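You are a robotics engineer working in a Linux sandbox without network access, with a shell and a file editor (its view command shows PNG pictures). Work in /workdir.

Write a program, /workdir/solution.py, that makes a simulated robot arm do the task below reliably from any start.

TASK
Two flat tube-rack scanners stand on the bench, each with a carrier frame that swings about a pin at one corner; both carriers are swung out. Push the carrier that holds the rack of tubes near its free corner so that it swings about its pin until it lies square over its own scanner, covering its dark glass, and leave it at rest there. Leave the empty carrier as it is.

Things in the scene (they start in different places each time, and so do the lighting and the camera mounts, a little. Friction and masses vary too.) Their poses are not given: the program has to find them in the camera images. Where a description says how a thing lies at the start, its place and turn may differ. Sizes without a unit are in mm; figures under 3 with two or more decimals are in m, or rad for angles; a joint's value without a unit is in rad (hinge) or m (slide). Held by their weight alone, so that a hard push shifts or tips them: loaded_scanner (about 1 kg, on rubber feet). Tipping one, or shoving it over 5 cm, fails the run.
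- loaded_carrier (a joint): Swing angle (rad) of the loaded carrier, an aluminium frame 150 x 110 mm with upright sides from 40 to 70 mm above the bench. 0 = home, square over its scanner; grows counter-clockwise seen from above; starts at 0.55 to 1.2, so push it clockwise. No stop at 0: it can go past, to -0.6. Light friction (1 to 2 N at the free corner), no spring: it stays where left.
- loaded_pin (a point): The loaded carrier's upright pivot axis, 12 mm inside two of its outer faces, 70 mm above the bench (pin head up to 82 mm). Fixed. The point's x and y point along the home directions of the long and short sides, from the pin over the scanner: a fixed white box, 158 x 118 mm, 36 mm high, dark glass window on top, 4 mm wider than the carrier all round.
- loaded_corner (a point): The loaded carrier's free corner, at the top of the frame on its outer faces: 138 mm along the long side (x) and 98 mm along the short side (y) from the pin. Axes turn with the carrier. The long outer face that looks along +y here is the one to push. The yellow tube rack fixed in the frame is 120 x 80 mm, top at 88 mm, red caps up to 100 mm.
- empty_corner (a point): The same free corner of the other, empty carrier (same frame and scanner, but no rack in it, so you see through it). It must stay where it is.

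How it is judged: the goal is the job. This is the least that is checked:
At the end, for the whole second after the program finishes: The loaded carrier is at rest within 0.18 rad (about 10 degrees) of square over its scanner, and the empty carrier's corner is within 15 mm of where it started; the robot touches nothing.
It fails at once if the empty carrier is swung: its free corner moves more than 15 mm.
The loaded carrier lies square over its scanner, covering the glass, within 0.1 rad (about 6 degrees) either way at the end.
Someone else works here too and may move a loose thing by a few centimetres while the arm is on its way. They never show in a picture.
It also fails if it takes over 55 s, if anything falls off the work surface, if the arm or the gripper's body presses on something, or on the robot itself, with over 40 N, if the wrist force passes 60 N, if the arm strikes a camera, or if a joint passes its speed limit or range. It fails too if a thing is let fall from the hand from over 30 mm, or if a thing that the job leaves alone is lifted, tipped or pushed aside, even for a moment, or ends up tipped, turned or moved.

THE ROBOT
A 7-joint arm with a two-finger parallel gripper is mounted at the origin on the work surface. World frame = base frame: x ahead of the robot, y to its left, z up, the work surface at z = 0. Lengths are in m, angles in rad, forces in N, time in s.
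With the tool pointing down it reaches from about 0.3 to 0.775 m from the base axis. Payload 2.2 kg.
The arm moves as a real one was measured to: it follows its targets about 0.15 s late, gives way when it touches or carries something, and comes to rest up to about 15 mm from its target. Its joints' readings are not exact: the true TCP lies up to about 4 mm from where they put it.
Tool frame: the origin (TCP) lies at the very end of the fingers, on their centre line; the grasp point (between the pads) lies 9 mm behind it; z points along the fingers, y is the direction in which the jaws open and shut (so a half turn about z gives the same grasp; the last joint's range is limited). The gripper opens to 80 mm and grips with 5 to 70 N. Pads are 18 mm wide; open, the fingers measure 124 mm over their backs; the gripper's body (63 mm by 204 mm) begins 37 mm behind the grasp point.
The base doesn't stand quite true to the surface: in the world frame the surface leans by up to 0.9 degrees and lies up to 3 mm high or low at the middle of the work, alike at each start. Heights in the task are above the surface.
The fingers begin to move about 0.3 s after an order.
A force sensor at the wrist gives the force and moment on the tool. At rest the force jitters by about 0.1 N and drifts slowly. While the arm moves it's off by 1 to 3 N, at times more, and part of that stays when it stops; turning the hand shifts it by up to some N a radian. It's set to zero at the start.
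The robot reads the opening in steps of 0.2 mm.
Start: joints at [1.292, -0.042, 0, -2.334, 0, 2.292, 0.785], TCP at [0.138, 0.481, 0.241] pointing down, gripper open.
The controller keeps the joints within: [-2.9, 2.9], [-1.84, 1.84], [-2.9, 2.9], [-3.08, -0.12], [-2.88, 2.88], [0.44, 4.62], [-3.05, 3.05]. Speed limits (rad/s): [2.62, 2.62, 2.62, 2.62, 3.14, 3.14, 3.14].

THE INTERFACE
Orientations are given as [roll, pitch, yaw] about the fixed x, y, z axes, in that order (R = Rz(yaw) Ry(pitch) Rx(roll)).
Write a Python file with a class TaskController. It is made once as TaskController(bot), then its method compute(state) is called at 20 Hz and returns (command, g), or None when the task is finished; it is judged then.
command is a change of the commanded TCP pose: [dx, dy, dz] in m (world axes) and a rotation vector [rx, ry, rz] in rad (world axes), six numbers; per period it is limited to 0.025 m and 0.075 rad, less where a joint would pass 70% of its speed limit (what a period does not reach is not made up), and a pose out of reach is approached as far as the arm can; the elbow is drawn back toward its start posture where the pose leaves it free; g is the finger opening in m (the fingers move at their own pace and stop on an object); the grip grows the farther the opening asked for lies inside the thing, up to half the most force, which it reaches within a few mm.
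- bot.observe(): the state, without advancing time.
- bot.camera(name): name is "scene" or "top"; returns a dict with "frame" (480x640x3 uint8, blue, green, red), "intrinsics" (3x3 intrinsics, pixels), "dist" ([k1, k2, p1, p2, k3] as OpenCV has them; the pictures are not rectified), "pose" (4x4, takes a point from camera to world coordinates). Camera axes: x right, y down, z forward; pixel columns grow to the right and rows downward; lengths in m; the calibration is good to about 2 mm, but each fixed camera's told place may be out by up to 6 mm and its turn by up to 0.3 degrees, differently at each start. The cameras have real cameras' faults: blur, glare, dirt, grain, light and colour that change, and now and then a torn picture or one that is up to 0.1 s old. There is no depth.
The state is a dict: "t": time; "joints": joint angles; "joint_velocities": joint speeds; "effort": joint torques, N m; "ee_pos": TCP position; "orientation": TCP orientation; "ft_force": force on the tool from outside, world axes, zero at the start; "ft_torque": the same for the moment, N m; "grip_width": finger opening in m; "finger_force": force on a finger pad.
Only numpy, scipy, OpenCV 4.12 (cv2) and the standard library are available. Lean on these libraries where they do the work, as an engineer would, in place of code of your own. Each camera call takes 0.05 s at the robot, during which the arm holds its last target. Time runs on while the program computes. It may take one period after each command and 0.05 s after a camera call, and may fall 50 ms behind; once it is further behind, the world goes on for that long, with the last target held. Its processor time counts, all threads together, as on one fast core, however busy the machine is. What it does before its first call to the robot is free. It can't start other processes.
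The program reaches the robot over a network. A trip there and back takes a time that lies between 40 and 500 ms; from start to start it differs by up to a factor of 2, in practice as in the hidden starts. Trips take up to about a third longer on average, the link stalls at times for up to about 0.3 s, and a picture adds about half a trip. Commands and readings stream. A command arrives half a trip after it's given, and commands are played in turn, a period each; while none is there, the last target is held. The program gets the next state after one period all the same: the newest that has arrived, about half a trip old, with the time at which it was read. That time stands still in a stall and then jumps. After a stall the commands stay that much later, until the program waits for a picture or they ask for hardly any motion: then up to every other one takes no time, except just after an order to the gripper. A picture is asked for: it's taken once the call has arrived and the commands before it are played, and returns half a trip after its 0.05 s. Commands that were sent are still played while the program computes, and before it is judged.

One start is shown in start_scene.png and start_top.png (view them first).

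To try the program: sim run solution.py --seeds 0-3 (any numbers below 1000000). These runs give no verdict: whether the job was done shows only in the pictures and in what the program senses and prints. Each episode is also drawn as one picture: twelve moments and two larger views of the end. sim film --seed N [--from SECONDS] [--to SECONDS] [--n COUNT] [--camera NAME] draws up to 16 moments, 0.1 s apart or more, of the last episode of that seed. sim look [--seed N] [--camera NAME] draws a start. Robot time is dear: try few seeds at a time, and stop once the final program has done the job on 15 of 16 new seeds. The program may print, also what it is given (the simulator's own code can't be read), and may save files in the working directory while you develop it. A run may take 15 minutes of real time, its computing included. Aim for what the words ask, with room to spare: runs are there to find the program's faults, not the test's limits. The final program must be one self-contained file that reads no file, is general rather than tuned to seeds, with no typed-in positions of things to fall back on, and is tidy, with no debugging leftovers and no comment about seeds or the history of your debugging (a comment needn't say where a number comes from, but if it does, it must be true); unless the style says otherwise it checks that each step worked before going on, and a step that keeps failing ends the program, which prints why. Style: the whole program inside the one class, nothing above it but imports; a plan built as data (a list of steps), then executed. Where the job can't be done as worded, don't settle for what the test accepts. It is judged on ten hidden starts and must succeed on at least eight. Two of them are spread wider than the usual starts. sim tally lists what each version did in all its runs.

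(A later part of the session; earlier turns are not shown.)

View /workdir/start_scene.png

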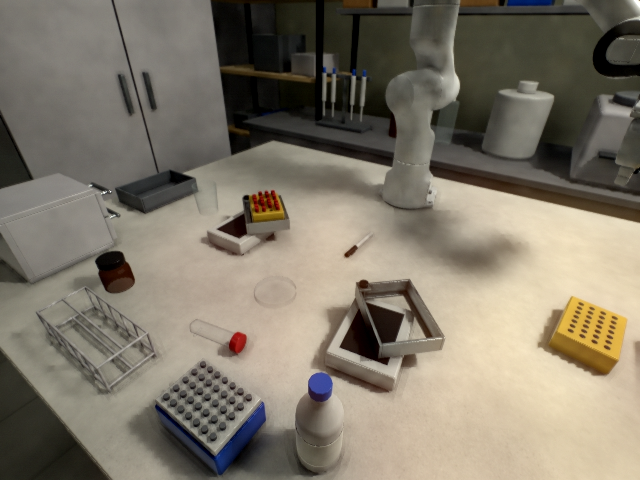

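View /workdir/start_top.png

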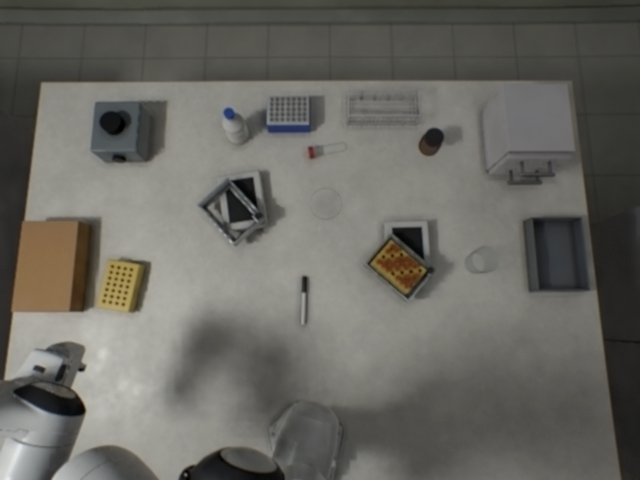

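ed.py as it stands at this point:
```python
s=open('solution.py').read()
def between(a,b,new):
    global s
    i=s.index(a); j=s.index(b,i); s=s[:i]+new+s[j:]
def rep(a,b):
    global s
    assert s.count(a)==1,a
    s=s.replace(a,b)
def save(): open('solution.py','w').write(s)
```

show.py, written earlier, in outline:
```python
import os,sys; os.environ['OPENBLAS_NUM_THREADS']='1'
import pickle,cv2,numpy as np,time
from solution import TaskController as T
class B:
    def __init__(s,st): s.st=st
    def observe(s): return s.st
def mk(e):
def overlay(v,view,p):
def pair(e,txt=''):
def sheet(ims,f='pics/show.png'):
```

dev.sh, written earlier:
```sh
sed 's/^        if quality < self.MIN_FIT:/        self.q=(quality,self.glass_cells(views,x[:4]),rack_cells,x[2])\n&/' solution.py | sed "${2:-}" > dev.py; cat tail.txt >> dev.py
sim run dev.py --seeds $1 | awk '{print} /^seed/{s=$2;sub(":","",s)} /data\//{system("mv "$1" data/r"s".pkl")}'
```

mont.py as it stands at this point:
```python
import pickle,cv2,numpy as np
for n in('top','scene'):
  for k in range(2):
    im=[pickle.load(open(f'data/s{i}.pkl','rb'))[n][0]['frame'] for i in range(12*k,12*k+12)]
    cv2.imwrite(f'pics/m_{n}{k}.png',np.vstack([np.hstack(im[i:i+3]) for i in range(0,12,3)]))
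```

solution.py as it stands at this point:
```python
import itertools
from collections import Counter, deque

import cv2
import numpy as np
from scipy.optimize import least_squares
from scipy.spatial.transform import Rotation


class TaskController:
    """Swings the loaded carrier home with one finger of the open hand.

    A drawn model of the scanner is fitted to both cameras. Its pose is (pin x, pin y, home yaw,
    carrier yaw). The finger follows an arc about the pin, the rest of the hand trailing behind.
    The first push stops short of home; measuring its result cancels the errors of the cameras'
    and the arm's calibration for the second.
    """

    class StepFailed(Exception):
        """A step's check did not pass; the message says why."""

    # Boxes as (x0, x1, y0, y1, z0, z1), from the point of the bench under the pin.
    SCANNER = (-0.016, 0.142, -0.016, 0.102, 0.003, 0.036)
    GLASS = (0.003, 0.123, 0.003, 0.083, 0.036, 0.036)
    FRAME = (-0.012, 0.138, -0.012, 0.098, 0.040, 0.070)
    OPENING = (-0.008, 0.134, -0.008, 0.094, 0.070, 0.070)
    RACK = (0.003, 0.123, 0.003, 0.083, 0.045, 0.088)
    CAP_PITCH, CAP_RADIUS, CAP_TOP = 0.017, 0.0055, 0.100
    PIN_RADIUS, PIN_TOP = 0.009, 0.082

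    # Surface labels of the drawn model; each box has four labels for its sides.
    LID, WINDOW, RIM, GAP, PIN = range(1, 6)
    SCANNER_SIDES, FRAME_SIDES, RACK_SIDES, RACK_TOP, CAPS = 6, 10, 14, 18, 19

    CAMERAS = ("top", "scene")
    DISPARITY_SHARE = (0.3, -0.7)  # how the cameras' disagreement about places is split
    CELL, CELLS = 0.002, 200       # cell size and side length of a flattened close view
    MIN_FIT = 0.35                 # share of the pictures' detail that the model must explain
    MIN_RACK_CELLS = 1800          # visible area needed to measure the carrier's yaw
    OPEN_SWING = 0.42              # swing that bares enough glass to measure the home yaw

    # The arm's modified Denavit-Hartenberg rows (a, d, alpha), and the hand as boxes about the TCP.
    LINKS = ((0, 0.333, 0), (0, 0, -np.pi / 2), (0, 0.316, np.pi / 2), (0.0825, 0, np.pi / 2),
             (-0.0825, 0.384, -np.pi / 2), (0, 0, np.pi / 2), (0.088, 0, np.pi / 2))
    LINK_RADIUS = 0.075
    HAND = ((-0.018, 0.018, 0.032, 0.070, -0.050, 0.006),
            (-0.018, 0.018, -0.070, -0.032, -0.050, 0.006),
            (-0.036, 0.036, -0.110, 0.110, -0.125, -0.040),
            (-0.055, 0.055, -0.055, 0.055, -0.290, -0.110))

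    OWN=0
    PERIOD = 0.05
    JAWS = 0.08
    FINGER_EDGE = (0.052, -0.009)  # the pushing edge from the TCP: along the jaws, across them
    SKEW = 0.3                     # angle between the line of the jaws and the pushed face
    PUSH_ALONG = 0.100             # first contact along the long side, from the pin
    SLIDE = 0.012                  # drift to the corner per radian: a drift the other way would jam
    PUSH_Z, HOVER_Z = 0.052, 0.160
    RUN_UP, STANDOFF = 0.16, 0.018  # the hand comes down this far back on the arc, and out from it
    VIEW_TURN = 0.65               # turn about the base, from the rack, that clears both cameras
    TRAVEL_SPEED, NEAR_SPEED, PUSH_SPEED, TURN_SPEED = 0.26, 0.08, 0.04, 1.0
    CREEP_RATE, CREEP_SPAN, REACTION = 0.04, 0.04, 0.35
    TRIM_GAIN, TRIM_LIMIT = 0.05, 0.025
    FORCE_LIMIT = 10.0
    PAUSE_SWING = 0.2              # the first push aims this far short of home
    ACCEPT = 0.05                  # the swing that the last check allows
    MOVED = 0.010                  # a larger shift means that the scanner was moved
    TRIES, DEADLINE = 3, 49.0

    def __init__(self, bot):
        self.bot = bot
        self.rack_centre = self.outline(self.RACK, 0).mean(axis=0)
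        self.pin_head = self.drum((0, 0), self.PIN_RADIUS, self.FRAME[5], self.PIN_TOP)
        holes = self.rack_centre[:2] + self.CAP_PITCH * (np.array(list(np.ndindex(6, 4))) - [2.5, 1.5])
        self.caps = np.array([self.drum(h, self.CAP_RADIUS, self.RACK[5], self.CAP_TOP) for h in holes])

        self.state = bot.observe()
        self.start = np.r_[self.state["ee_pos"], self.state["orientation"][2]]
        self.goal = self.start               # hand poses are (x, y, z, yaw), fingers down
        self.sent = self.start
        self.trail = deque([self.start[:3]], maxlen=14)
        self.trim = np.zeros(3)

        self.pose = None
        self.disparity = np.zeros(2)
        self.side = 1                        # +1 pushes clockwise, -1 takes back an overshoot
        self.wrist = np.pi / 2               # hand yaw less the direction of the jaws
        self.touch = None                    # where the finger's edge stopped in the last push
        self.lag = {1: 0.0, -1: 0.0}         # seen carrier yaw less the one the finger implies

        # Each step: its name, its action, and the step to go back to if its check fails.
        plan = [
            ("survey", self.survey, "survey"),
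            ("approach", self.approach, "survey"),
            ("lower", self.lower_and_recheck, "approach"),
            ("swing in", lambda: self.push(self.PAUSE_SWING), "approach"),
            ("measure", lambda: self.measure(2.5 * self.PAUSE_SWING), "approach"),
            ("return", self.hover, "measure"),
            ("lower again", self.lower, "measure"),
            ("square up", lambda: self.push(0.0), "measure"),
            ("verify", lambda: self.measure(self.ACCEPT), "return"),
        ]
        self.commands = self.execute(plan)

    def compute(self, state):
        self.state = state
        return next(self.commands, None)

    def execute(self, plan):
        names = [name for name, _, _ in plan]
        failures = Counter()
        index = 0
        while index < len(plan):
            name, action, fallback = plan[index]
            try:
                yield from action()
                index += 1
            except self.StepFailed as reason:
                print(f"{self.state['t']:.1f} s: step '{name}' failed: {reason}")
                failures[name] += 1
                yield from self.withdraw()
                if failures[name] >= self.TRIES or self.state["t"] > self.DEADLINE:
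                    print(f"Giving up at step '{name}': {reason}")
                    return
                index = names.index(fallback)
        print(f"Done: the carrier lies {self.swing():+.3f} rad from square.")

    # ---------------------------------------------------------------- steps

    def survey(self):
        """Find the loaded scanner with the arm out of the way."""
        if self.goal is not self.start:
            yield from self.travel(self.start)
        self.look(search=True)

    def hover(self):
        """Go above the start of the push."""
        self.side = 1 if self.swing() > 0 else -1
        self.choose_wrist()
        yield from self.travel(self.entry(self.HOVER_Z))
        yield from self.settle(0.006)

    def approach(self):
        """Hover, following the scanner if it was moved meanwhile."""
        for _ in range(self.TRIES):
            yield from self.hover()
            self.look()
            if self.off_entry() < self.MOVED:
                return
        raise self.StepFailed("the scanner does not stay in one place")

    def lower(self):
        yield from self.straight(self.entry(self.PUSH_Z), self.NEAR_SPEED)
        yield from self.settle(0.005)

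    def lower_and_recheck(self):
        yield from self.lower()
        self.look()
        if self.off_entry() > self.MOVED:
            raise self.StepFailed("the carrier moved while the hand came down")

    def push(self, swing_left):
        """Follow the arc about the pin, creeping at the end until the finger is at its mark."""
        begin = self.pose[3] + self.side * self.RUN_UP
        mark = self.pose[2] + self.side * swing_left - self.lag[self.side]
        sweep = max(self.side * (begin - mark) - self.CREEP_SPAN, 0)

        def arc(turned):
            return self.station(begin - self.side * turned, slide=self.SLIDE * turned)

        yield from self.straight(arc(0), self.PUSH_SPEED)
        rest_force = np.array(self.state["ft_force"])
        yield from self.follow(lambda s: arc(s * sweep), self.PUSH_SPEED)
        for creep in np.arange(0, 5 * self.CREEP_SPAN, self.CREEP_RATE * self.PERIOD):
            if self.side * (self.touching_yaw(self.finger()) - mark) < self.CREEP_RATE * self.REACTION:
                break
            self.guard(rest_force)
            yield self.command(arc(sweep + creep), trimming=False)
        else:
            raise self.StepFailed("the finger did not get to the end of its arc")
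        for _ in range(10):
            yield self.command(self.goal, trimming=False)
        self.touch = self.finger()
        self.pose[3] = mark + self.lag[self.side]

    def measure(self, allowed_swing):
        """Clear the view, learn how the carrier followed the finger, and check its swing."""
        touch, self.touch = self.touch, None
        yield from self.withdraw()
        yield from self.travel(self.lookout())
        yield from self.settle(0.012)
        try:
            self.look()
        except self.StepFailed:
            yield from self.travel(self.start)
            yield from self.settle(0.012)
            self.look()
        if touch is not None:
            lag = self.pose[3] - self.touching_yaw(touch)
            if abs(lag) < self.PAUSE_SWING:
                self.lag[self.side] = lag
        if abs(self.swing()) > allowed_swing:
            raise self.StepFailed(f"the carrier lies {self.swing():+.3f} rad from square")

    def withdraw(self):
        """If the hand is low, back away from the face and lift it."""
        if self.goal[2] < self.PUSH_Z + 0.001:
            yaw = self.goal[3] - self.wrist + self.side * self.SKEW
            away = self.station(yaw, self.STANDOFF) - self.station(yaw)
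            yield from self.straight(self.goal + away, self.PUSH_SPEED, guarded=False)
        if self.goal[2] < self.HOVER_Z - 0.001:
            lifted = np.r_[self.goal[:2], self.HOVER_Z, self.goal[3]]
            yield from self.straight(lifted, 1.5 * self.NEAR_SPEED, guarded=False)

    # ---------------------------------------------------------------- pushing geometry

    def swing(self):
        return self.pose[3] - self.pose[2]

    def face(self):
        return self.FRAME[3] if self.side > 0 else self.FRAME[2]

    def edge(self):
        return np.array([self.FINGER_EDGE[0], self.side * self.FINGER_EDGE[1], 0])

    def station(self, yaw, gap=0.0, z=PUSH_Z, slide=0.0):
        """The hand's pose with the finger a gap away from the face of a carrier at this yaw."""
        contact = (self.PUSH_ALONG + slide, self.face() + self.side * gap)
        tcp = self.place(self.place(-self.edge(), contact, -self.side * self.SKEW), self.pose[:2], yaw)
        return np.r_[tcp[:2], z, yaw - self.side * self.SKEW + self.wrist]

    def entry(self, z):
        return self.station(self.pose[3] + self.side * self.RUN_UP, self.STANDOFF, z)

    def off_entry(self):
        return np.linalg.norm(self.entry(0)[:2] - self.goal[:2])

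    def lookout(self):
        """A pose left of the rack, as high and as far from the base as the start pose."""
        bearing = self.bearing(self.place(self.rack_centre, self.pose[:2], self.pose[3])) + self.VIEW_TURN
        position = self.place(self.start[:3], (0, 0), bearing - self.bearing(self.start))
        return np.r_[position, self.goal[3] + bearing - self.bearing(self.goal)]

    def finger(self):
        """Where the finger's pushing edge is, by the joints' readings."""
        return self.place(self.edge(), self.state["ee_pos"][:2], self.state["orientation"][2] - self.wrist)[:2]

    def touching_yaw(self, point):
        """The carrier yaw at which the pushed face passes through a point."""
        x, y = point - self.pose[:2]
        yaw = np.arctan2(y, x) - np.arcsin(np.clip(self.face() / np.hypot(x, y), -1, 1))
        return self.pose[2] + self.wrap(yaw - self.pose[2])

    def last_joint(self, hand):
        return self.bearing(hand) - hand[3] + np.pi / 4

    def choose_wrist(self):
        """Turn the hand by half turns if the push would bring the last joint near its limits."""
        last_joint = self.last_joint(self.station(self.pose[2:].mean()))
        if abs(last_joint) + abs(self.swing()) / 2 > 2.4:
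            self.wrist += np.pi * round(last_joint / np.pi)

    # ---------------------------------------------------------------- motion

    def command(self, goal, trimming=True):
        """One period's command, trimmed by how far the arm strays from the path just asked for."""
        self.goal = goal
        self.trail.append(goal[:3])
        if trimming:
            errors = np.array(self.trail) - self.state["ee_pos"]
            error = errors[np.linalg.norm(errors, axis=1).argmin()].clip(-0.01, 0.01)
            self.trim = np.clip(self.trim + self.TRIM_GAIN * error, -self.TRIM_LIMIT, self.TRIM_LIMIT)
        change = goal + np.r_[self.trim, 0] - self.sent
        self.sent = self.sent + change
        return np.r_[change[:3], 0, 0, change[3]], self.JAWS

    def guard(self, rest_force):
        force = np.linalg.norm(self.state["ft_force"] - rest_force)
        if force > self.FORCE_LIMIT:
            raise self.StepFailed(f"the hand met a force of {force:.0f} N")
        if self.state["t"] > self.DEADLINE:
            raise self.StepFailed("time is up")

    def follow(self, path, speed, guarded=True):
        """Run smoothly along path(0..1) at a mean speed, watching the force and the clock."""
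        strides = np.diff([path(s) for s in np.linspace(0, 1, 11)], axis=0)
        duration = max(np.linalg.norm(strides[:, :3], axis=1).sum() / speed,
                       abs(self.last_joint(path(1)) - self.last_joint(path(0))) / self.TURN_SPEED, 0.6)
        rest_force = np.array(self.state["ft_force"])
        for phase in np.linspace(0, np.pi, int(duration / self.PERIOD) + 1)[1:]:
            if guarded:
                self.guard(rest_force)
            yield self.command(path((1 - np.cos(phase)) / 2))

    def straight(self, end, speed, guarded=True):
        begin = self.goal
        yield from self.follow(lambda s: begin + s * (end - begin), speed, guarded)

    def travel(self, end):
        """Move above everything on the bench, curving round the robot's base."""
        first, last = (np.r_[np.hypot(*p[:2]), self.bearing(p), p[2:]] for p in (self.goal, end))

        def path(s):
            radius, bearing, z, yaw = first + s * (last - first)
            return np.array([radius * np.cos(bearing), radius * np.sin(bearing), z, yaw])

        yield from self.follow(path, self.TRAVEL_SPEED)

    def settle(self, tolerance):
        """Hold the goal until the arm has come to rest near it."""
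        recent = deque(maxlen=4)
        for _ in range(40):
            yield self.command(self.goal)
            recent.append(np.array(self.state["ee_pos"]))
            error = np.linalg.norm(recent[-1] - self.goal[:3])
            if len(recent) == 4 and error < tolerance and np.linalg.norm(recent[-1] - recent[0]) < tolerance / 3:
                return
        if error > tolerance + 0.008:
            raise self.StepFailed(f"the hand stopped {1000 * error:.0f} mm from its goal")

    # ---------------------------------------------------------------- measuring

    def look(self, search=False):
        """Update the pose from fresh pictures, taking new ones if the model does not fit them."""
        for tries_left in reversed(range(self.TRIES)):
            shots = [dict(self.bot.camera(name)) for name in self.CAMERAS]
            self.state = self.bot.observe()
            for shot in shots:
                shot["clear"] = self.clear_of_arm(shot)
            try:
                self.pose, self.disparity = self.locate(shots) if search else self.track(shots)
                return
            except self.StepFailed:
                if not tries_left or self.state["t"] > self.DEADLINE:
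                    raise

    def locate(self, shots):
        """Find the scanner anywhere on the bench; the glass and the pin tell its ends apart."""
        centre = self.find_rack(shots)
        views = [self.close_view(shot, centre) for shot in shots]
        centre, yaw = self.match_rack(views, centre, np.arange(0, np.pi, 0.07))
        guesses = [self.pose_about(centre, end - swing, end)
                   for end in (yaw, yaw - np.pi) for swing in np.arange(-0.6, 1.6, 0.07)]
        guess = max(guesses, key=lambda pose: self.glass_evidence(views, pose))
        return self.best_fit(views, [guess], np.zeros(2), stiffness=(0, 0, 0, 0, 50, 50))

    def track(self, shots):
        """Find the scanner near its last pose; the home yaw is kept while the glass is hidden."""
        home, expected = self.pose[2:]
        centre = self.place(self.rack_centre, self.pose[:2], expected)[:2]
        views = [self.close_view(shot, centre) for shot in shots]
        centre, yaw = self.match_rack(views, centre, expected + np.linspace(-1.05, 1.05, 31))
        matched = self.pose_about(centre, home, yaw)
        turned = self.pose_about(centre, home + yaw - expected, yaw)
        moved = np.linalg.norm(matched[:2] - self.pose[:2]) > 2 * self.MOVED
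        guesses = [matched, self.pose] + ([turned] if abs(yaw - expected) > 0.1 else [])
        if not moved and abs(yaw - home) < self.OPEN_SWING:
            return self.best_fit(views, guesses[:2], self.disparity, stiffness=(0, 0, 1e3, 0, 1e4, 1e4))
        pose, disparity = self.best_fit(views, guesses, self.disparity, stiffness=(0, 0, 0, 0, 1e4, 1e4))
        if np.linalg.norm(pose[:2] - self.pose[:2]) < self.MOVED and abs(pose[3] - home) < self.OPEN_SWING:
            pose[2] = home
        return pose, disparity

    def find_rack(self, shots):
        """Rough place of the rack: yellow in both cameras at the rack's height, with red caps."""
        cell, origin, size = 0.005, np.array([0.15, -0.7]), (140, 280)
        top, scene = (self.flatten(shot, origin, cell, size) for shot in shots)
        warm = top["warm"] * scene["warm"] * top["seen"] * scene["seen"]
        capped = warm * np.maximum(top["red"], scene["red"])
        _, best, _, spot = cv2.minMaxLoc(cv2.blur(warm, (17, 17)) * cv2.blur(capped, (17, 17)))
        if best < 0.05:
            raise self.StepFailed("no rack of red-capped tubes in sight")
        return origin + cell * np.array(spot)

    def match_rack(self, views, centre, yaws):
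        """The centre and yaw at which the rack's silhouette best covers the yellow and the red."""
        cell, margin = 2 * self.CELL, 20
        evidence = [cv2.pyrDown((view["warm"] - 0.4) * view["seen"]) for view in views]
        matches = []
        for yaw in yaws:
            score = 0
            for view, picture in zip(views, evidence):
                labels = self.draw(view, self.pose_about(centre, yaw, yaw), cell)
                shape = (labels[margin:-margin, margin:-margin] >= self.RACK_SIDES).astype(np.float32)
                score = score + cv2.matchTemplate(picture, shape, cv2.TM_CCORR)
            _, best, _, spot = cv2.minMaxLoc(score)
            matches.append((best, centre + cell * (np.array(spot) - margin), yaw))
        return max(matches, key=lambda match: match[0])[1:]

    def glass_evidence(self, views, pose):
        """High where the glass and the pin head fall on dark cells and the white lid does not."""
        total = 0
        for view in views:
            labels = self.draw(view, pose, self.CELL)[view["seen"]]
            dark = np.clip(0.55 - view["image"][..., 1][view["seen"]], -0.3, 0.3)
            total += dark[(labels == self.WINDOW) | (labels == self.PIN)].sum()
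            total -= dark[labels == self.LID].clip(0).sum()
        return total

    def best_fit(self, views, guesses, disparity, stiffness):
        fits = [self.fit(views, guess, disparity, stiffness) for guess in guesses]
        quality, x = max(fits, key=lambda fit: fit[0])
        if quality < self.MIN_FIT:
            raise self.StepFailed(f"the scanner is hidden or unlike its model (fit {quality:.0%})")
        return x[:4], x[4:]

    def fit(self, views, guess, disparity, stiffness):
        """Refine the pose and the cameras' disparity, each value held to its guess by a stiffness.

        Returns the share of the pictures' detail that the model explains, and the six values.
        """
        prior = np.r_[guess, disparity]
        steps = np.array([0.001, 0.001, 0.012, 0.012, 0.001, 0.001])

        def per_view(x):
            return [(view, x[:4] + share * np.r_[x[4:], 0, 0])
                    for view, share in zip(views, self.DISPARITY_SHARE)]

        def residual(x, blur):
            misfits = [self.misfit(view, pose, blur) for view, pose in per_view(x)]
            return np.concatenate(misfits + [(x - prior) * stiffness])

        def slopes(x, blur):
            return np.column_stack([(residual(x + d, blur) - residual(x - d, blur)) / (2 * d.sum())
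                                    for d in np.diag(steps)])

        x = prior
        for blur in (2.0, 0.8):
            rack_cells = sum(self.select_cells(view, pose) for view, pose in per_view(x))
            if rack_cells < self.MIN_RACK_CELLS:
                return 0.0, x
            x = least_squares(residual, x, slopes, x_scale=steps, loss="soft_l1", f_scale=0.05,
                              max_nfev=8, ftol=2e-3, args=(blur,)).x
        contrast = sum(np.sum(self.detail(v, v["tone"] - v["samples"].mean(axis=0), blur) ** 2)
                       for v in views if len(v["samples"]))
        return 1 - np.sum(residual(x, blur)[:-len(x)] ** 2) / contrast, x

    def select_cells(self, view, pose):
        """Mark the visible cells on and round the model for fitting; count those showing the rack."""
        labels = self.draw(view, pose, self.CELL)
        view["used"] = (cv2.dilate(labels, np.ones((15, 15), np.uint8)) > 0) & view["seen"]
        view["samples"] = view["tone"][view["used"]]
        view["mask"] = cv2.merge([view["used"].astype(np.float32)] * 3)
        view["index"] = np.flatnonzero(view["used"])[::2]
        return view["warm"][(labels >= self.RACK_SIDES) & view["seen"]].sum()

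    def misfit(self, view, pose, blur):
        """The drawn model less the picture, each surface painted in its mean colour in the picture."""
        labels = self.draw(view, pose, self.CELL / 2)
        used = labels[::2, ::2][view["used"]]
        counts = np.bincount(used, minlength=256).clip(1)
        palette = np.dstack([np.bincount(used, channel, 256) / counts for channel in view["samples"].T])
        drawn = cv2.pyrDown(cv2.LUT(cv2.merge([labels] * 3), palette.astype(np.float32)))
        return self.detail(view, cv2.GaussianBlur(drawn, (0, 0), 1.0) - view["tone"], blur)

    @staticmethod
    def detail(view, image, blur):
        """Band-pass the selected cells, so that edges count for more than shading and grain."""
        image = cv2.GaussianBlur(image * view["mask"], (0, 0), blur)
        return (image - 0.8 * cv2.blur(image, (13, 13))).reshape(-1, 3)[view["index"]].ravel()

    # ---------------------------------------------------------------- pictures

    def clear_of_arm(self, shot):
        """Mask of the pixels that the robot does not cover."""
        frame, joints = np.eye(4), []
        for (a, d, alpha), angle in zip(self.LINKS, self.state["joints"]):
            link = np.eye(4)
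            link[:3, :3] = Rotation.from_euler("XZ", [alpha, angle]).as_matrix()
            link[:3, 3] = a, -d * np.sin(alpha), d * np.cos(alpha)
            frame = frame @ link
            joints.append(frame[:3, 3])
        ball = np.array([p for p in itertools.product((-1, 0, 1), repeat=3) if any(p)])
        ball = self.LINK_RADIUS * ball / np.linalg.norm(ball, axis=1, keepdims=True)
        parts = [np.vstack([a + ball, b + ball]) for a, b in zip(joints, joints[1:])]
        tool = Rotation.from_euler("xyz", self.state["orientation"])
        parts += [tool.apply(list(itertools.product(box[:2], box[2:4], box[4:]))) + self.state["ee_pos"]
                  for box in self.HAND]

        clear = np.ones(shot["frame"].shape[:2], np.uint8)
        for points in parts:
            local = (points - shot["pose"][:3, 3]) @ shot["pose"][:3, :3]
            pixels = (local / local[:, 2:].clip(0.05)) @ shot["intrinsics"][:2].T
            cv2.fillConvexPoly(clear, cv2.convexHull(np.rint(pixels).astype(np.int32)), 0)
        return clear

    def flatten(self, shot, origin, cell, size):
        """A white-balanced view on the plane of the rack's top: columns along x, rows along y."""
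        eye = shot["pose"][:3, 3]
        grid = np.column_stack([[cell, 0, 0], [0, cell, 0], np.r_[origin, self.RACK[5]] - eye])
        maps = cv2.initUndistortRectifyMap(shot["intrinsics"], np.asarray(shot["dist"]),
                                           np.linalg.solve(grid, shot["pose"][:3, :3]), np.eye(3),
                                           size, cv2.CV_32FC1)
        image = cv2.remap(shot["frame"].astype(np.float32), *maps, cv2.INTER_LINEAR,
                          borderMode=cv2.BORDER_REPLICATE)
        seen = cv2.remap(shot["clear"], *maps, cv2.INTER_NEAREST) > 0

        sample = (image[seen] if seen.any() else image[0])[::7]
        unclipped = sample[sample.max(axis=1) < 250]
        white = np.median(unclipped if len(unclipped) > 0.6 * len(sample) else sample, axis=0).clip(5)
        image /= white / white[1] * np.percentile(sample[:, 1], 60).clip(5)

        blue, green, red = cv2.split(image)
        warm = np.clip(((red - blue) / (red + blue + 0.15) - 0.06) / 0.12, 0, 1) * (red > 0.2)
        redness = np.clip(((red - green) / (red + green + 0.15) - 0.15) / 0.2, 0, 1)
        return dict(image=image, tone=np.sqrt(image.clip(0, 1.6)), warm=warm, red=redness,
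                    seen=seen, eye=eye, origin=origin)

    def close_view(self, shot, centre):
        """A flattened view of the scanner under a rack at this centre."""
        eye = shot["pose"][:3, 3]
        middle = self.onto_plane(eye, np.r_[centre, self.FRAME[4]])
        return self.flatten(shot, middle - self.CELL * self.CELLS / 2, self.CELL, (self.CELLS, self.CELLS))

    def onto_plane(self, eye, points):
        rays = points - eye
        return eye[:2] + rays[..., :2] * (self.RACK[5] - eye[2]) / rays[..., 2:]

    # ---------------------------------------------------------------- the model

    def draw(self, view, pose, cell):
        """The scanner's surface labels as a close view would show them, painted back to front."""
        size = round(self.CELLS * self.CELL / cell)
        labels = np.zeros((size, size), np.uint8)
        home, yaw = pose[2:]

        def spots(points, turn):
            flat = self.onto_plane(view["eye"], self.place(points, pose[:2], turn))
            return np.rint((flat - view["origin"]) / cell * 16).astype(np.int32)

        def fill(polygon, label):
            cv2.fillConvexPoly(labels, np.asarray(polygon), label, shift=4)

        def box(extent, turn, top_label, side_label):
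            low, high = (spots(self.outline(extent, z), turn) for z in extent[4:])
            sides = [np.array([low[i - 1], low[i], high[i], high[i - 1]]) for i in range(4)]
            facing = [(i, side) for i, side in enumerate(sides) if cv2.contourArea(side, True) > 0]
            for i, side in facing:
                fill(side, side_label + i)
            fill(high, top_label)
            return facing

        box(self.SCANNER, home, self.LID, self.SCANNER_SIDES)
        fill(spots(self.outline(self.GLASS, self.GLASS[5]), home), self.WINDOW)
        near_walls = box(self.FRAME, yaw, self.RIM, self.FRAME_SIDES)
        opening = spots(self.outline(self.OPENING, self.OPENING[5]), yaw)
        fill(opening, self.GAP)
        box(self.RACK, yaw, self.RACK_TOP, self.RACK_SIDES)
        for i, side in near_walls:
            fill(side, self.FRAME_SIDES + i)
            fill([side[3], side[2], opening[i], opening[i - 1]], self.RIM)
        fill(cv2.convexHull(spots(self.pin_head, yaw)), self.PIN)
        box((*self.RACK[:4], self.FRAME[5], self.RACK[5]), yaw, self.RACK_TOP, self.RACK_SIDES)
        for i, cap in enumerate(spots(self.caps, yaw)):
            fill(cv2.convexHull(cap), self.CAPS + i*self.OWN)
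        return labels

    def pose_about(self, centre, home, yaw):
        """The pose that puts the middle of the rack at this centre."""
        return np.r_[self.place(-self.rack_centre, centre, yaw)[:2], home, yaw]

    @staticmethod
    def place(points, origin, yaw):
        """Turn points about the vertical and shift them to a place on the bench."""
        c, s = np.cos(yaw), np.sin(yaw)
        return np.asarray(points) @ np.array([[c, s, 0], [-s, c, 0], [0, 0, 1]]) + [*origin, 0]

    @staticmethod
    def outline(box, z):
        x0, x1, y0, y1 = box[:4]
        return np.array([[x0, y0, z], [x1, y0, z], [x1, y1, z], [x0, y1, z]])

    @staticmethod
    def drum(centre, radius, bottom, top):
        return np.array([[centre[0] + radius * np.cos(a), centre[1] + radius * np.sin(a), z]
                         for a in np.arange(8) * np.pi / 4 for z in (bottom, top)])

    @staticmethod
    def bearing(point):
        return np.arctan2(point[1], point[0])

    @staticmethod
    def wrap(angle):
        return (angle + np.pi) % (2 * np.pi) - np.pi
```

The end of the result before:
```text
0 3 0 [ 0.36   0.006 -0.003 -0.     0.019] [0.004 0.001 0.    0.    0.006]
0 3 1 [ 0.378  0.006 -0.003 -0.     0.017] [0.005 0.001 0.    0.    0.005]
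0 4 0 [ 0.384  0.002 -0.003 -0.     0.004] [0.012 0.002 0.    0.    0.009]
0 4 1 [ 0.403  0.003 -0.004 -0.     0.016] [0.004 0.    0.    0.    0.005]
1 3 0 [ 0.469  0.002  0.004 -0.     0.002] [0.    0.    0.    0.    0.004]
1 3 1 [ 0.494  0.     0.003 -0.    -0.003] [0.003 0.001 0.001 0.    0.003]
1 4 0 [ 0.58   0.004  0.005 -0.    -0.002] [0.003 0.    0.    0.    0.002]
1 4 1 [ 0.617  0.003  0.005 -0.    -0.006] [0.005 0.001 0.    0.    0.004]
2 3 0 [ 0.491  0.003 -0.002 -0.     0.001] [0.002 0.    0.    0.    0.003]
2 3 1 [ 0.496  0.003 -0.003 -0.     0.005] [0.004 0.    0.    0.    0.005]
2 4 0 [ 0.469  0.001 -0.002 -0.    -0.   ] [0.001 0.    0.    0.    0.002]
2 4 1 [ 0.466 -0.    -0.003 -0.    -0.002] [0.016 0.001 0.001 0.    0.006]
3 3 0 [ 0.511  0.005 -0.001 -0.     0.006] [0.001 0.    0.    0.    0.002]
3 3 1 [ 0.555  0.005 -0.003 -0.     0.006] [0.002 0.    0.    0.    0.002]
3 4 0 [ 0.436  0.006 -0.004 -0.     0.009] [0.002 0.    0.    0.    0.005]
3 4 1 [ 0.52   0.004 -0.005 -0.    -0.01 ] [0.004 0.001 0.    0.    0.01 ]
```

```bash
cd /workdir; python3 - <<'E'
from ed import *
rep("i*self.OWN","i"); rep("    OWN=0\n","")
rep("MIN_FIT = 0.35 ","MIN_FIT = 0.28 ")
rep("each box has four labels for its sides.","each side of a box and each cap has its own.")
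save()
E
for s in 4 8 14-16 22; do bash dev.sh $s | sed 's/ trim.*//'; done
cat > torn.py <<'E'
from show import *
import glob
for f in sorted(glob.glob('data/r*.pkl')):
    lk=pickle.load(open(f,'rb'))[1]
    for c in(0,1):
        g=[np.log(cv2.cvtColor(e['shots'][c]['frame'],6).astype('f4')+10) for e in lk]; cols=slice(470,640) if c==0 else slice(0,200); out=[]
        for a in g[1:]:
            sh=[cv2.phaseCorrelate(g[0][r:r+100,cols].copy(),a[r:r+100,cols].copy(),cv2.createHanningWindow(a[r:r+100,cols].shape[::-1],5))[0] for r in((80,200) if c==0 else (30,150,280))]
            out.append(np.abs(sh).max())
        print(f,c,np.round(out,1))
E
python3 torn.py
```

```text
seed 4: ran (35.48 s, 3.51 s of it while the program computed)
  peaks (forces smoothed over 0.04 s; joint_speed as a share of its limit): {'wrist_N': 1.96, 'joint_speed': 0.43}
  printed:
    0.5 [ 0.597  0.046 -0.369  0.544] sw 0.913 q 0.64 rack 5518 lag 0.000
    4.9 [ 0.597  0.047 -0.374  0.545] sw 0.919 q 0.66 rack 5394 lag 0.000
    8.1 [ 0.597  0.047 -0.37   0.549] sw 0.920 q 0.65 rack 5037 lag 0.000
    19.0 [ 0.599  0.045 -0.37  -0.166] sw 0.205 q 0.43 rack 5927 lag 0.000
    33.5 [ 0.597  0.043 -0.37  -0.371] sw -0.001 q 0.41 rack 5926 lag -0.009
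    Done: the carrier lies -0.001 rad from square.
    data/1799216654519793596.pkl
seed 4 drawn, picture: /workdir/pics/film_33_4.png
1 run
seed 8: ran (34.87 s, 3.49 s of it while the program computed)
  peaks (forces smoothed over 0.04 s; joint_speed as a share of its limit): {'wrist_N': 2.77, 'joint_speed': 0.51}
  printed:
    0.5 [0.557 0.283 0.134 0.991] sw 0.856 q 0.51 rack 5765 lag 0.000
    4.2 [0.557 0.284 0.131 0.987] sw 0.856 q 0.53 rack 5752 lag 0.000
    7.1 [0.556 0.284 0.132 0.989] sw 0.857 q 0.53 rack 5324 lag 0.000
    18.0 [0.559 0.282 0.132 0.328] sw 0.196 q 0.44 rack 5274 lag 0.000
    32.5 [0.556 0.278 0.132 0.135] sw 0.003 q 0.43 rack 5104 lag -0.026
    Done: the carrier lies +0.003 rad from square.
    data/1799216674689719644.pkl
seed 8 drawn, picture: /workdir/pics/film_34_8.png
1 run
seed 14: ran (32.27 s, 3.32 s of it while the program computed)
  peaks (forces smoothed over 0.04 s; joint_speed as a share of its limit): {'wrist_N': 3.54, 'joint_speed': 0.22}
  printed:
    0.5 [ 0.458 -0.391  0.428  1.329] sw 0.901 q 0.66 rack 6387 lag 0.000
    5.8 [ 0.458 -0.391  0.428  1.326] sw 0.898 q 0.66 rack 5280 lag 0.000
    8.8 [ 0.458 -0.392  0.427  1.335] sw 0.908 q 0.69 rack 5573 lag 0.000
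    18.5 [ 0.46  -0.388  0.427  0.682] sw 0.255 q 0.61 rack 6162 lag 0.000
    30.2 [ 0.461 -0.387  0.427  0.44 ] sw 0.013 q 0.61 rack 6420 lag 0.071
    Done: the carrier lies +0.013 rad from square.
    data/1799216695191906202.pkl
seed 15: ran (36.42 s, 3.33 s of it while the program computed)
  peaks (forces smoothed over 0.04 s; joint_speed as a share of its limit): {'wrist_N': 2.21, 'joint_speed': 0.52}
  printed:
    0.6 [ 0.502  0.252 -0.397  0.786] sw 1.183 q 0.64 rack 5684 lag 0.000
    4.3 [ 0.502  0.252 -0.4    0.791] sw 1.191 q 0.61 rack 5898 lag 0.000
    7.4 [ 0.501  0.252 -0.399  0.783] sw 1.181 q 0.59 rack 5765 lag 0.000
    19.6 [ 0.504  0.251 -0.399 -0.175] sw 0.224 q 0.60 rack 5577 lag 0.000
    34.5 [ 0.504  0.251 -0.399 -0.397] sw 0.002 q 0.56 rack 5734 lag 0.025
    Done: the carrier lies +0.002 rad from square.
    data/1799216697270497798.pkl
seed 16: ran (32.32 s, 3.57 s of it while the program computed)
  peaks (forces smoothed over 0.04 s; joint_speed as a share of its limit): {'wrist_N': 2.61, 'joint_speed': 0.44}
  printed:
    0.5 [ 0.429 -0.325  0.081  1.133] sw 1.052 q 0.64 rack 5907 lag 0.000
    5.5 [ 0.429 -0.325  0.078  1.129] sw 1.050 q 0.69 rack 4254 lag 0.000
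    8.7 [ 0.429 -0.325  0.079  1.134] sw 1.055 q 0.66 rack 4653 lag 0.000
    18.9 [ 0.431 -0.322  0.079  0.3  ] sw 0.221 q 0.52 rack 5855 lag 0.000
    30.2 [ 0.431 -0.322  0.079  0.081] sw 0.002 q 0.51 rack 5995 lag 0.046
    Done: the carrier lies +0.002 rad from square.
    data/1799216695301026935.pkl
seed 14 drawn, picture: /workdir/pics/film_37_14.png
seed 15 drawn, picture: /workdir/pics/film_37_15.png
seed 16 drawn, picture: /workdir/pics/film_37_16.png
3 run
seed 22: ran (32.43 s, 3.51 s of it while the program computed)
  peaks (forces smoothed over 0.04 s; joint_speed as a share of its limit): {'wrist_N': 3.0, 'joint_speed': 0.52}
  printed:
    0.5 [ 0.608 -0.221  0.718  1.609] sw 0.891 q 0.64 rack 6111 lag 0.000
    5.7 [ 0.608 -0.221  0.712  1.611] sw 0.899 q 0.62 rack 4028 lag 0.000
    8.8 [ 0.608 -0.222  0.713  1.608] sw 0.895 q 0.63 rack 4206 lag 0.000
    18.4 [ 0.61  -0.219  0.713  0.939] sw 0.226 q 0.56 rack 5570 lag 0.000
    30.2 [ 0.611 -0.218  0.713  0.737] sw 0.025 q 0.54 rack 5670 lag 0.030
    Done: the carrier lies +0.025 rad from square.
    data/1799216716628925464.pkl
seed 22 drawn, picture: /workdir/pics/film_38_22.png
1 run
data/r0.pkl 0 [0.1 0.1 0.1 0.1]
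data/r0.pkl 1 [0.1 0.1 0.1 0.1]
data/r1.pkl 0 [0.1 0.3 0.1 0.2]
data/r1.pkl 1 [0.1 0.1 0.1 0.1]
data/r14.pkl 0 [0.1 0.1 0.1 0.2]
data/r14.pkl 1 [0.1 0.2 0.2 0.1]
data/r15.pkl 0 [0.1 0.2 0.1 0.1]
data/r15.pkl 1 [0.1 0.1 0.1 0.1]
data/r16.pkl 0 [0.1 0.1 0.1 0.1]
data/r16.pkl 1 [0.  0.  0.  0.1]
data/r2.pkl 0 [0.2 0.2 0.1 0.4]
data/r2.pkl 1 [0.  0.1 0.1 0. ]
data/r22.pkl 0 [0.3 0.2 0.2 0.2]
data/r22.pkl 1 [0.1 0.1 0.3 0.3]
data/r3.pkl 0 [0.1 0.1 0.1 0.1]
data/r3.pkl 1 [0.1 0.1 0.1 0.1]
data/r4.pkl 0 [0.1 0.1 0.1 0.1]
data/r4.pkl 1 [0.1 0.  0.  0. ]
data/r8.pkl 0 [0.2 0.  0.2 0.1]
data/r8.pkl 1 [0.1 0.1 0.  0. ]
```

```bash
cd /workdir; python3 - <<'E'
from ed import *
rep('''            yield from self.travel(self.start)
        self.look(search=True)
''','''            yield from self.park(self.start)
        self.look(search=self.pose is None or self.swing() > self.OPEN_SWING)
''')
rep('''        yield from self.travel(self.lookout())
        yield from self.settle(0.012)
''','''        yield from self.park(self.lookout())
''')
rep('''            yield from self.travel(self.start)
            yield from self.settle(0.012)
            self.look()
''','''            yield from self.survey()
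''')
rep('''        yield from self.travel(self.entry(self.HOVER_Z))
        yield from self.settle(0.006)
''','''        yield from self.park(self.entry(self.HOVER_Z), 0.006)
''')
rep("    def travel(self, end):","    def park(self, end, tolerance=0.012):")
rep("        yield from self.follow(path, self.TRAVEL_SPEED)\n","        yield from self.follow(path, self.TRAVEL_SPEED)\n        yield from self.settle(tolerance)\n")
import ed; ed.s=ed.s.replace("park(","travel(")
rep('''        begin = self.pose[3] + self.side * self.RUN_UP
''','''        if abs(self.swing()) <= swing_left:
            return
        begin = self.pose[3] + self.side * self.RUN_UP
''')
rep('''                self.lag[self.side] = lag
''','''                self.lag[self.side] = lag
            else:  # the finger slipped past the corner
                self.along = self.PUSH_ALONG - 0.02
''')
rep("contact = (self.PUSH_ALONG + slide","contact = (self.along + slide")
rep("        self.side = 1                        #","        self.along = self.PUSH_ALONG\n        self.side = 1                        #")
rep("np.arange(-0.6, 1.6, 0.07)","np.arange(0.1, 1.6, 0.07)")
save()
E
cat > rob.py <<'E'
from show import *
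rng=np.random.default_rng(1); worst=[]
for i in range(24):
    d=pickle.load(open(f'data/s{i}.pkl','rb')); v=T(B(d['st'])); R=[]
    for k in range(4):
        shots=[dict(d[c][0]) for c in v.CAMERAS]
        for s in shots:
            s['clear']=v.clear_of_arm(s)
            if k:
                f=cv2.GaussianBlur(s['frame'].astype('f4'),(0,0),rng.uniform(.3,1))*rng.uniform(.5,1.4)*rng.uniform(.88,1.12,3)+rng.uniform(0,15)
                s['frame']=(f+rng.normal(size=f.shape)*4).clip(0,255).astype('u1')
        try: R.append(v.locate(shots)[0])
        except v.StepFailed as e: print(i,k,e)
    R=np.array(R); worst.append(np.abs(R-R[0]).max(0))
    if worst[-1].max()>.03: print(i,R)
print(np.max(worst,0))
E
python3 rob.py
echo MOVED; bash dev.sh 5 's/^        self.look(search=self.pose is None.*/&; self.pose = self.pose + [0.03,-0.035,0.25,0.25]/' | sed 's/ trim.*//'
echo OVER; bash dev.sh 6-7 's/^        self.side = 1 if self.swing.*/&\n        if 0.1<self.swing()<0.4 and not hasattr(self,"inj"): self.inj=1; self.lag[1]+=0.15/' | sed 's/ trim.*//'
echo SLIP; bash dev.sh 9 's/^        self.along = self.PUSH_ALONG$/        self.along = 0.14/' | sed 's/ trim.*//'
```

```text
[0.001 0.001 0.008 0.01 ]
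MOVED
seed 5: ran (42.74 s, 5.46 s of it while the program computed)
  peaks (forces smoothed over 0.04 s; joint_speed as a share of its limit): {'wrist_N': 3.0, 'joint_speed': 0.43}
  printed:
    0.5 [ 0.554 -0.389 -0.256  0.969] sw 1.225 q 0.76 rack 5913 lag 0.000
    7.1 [ 0.555 -0.39  -0.25   0.973] sw 1.223 q 0.76 rack 3505 lag 0.000
    10.5 [ 0.554 -0.39  -0.254  0.968] sw 1.222 q 0.78 rack 3158 lag 0.000
    13.7 [ 0.554 -0.39  -0.253  0.969] sw 1.222 q 0.77 rack 3807 lag 0.000
    25.6 [ 0.556 -0.393 -0.253 -0.028] sw 0.225 q 0.54 rack 6534 lag 0.000
    40.4 [ 0.554 -0.394 -0.253 -0.265] sw -0.012 q 0.53 rack 6232 lag 0.005
    Done: the carrier lies -0.012 rad from square.
    data/1799217024964026286.pkl
seed 5 drawn, picture: /workdir/pics/film_39_5.png
1 run
OVER
seed 6: ran (43.51 s, 4.08 s of it while the program computed)
  peaks (forces smoothed over 0.04 s; joint_speed as a share of its limit): {'wrist_N': 3.92, 'joint_speed': 0.48}
  printed:
    0.5 [0.456 0.173 0.51  1.134] sw 0.624 q 0.57 rack 5548 lag 0.000
    3.9 [0.456 0.174 0.507 1.137] sw 0.631 q 0.55 rack 5345 lag 0.000
    7.1 [0.457 0.173 0.511 1.136] sw 0.624 q 0.58 rack 5017 lag 0.000
    15.9 [0.457 0.174 0.511 0.718] sw 0.207 q 0.56 rack 5808 lag 0.000
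    28.8 [0.457 0.175 0.511 0.354] sw -0.157 q 0.53 rack 5337 lag 0.163
    28.8 s: step 'verify' failed: the carrier lies -0.157 rad from square
    41.3 [0.456 0.175 0.511 0.535] sw 0.024 q 0.52 rack 5365 lag 0.000
    Done: the carrier lies +0.024 rad from square.
    data/1799217049985835714.pkl
seed 7: ran (47.21 s, 4.2 s of it while the program computed)
  peaks (forces smoothed over 0.04 s; joint_speed as a share of its limit): {'wrist_N': 3.65, 'joint_speed': 0.39}
  printed:
    0.4 [ 0.529 -0.215 -0.309  0.548] sw 0.857 q 0.63 rack 5983 lag 0.000
    5.5 [ 0.529 -0.215 -0.312  0.546] sw 0.858 q 0.65 rack 3353 lag 0.000
    8.5 [ 0.529 -0.216 -0.304  0.556] sw 0.859 q 0.66 rack 2341 lag 0.000
    18.8 [ 0.529 -0.215 -0.304 -0.115] sw 0.188 q 0.50 rack 5503 lag 0.000
    31.0 [ 0.528 -0.217 -0.304 -0.44 ] sw -0.136 q 0.53 rack 4886 lag 0.156
    31.0 s: step 'verify' failed: the carrier lies -0.136 rad from square
    45.1 [ 0.529 -0.216 -0.304 -0.287] sw 0.017 q 0.54 rack 5505 lag 0.000
    Done: the carrier lies +0.017 rad from square.
    data/1799217052486476475.pkl
seed 6 drawn, picture: /workdir/pics/film_41_6.png
seed 7 drawn, picture: /workdir/pics/film_41_7.png
2 run
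SLIP
seed 9: ran (49.81 s, 6.28 s of it while the program computed)
  peaks (forces smoothed over 0.04 s; joint_speed as a share of its limit): {'wrist_N': 2.32, 'joint_speed': 0.42}
  printed:
    0.5 [ 0.581 -0.307  0.001  0.837] sw 0.836 q 0.73 rack 5734 lag 0.000
    6.1 [ 0.581 -0.308 -0.002  0.845] sw 0.847 q 0.73 rack 3031 lag 0.000
    9.1 [ 0.581 -0.308  0.003  0.846] sw 0.843 q 0.72 rack 3108 lag 0.000
    19.8 [ 0.581 -0.308  0.007  0.571] sw 0.564 q 0.64 rack 6165 lag 0.000
    19.8 s: step 'measure' failed: the carrier lies +0.564 rad from square
    23.9 [ 0.581 -0.307 -0.005  0.56 ] sw 0.566 q 0.68 rack 3430 lag 0.000
    26.8 [ 0.581 -0.308  0.009  0.572] sw 0.563 q 0.72 rack 2563 lag 0.000
    35.1 [ 0.584 -0.307  0.009  0.267] sw 0.258 q 0.52 rack 6349 lag 0.000
    47.7 [ 0.585 -0.311  0.009  0.034] sw 0.026 q 0.50 rack 6291 lag 0.060
    Done: the carrier lies +0.026 rad from square.
    data/1799217080934629670.pkl
seed 9 drawn, picture: /workdir/pics/film_42_9.png
1 run
```

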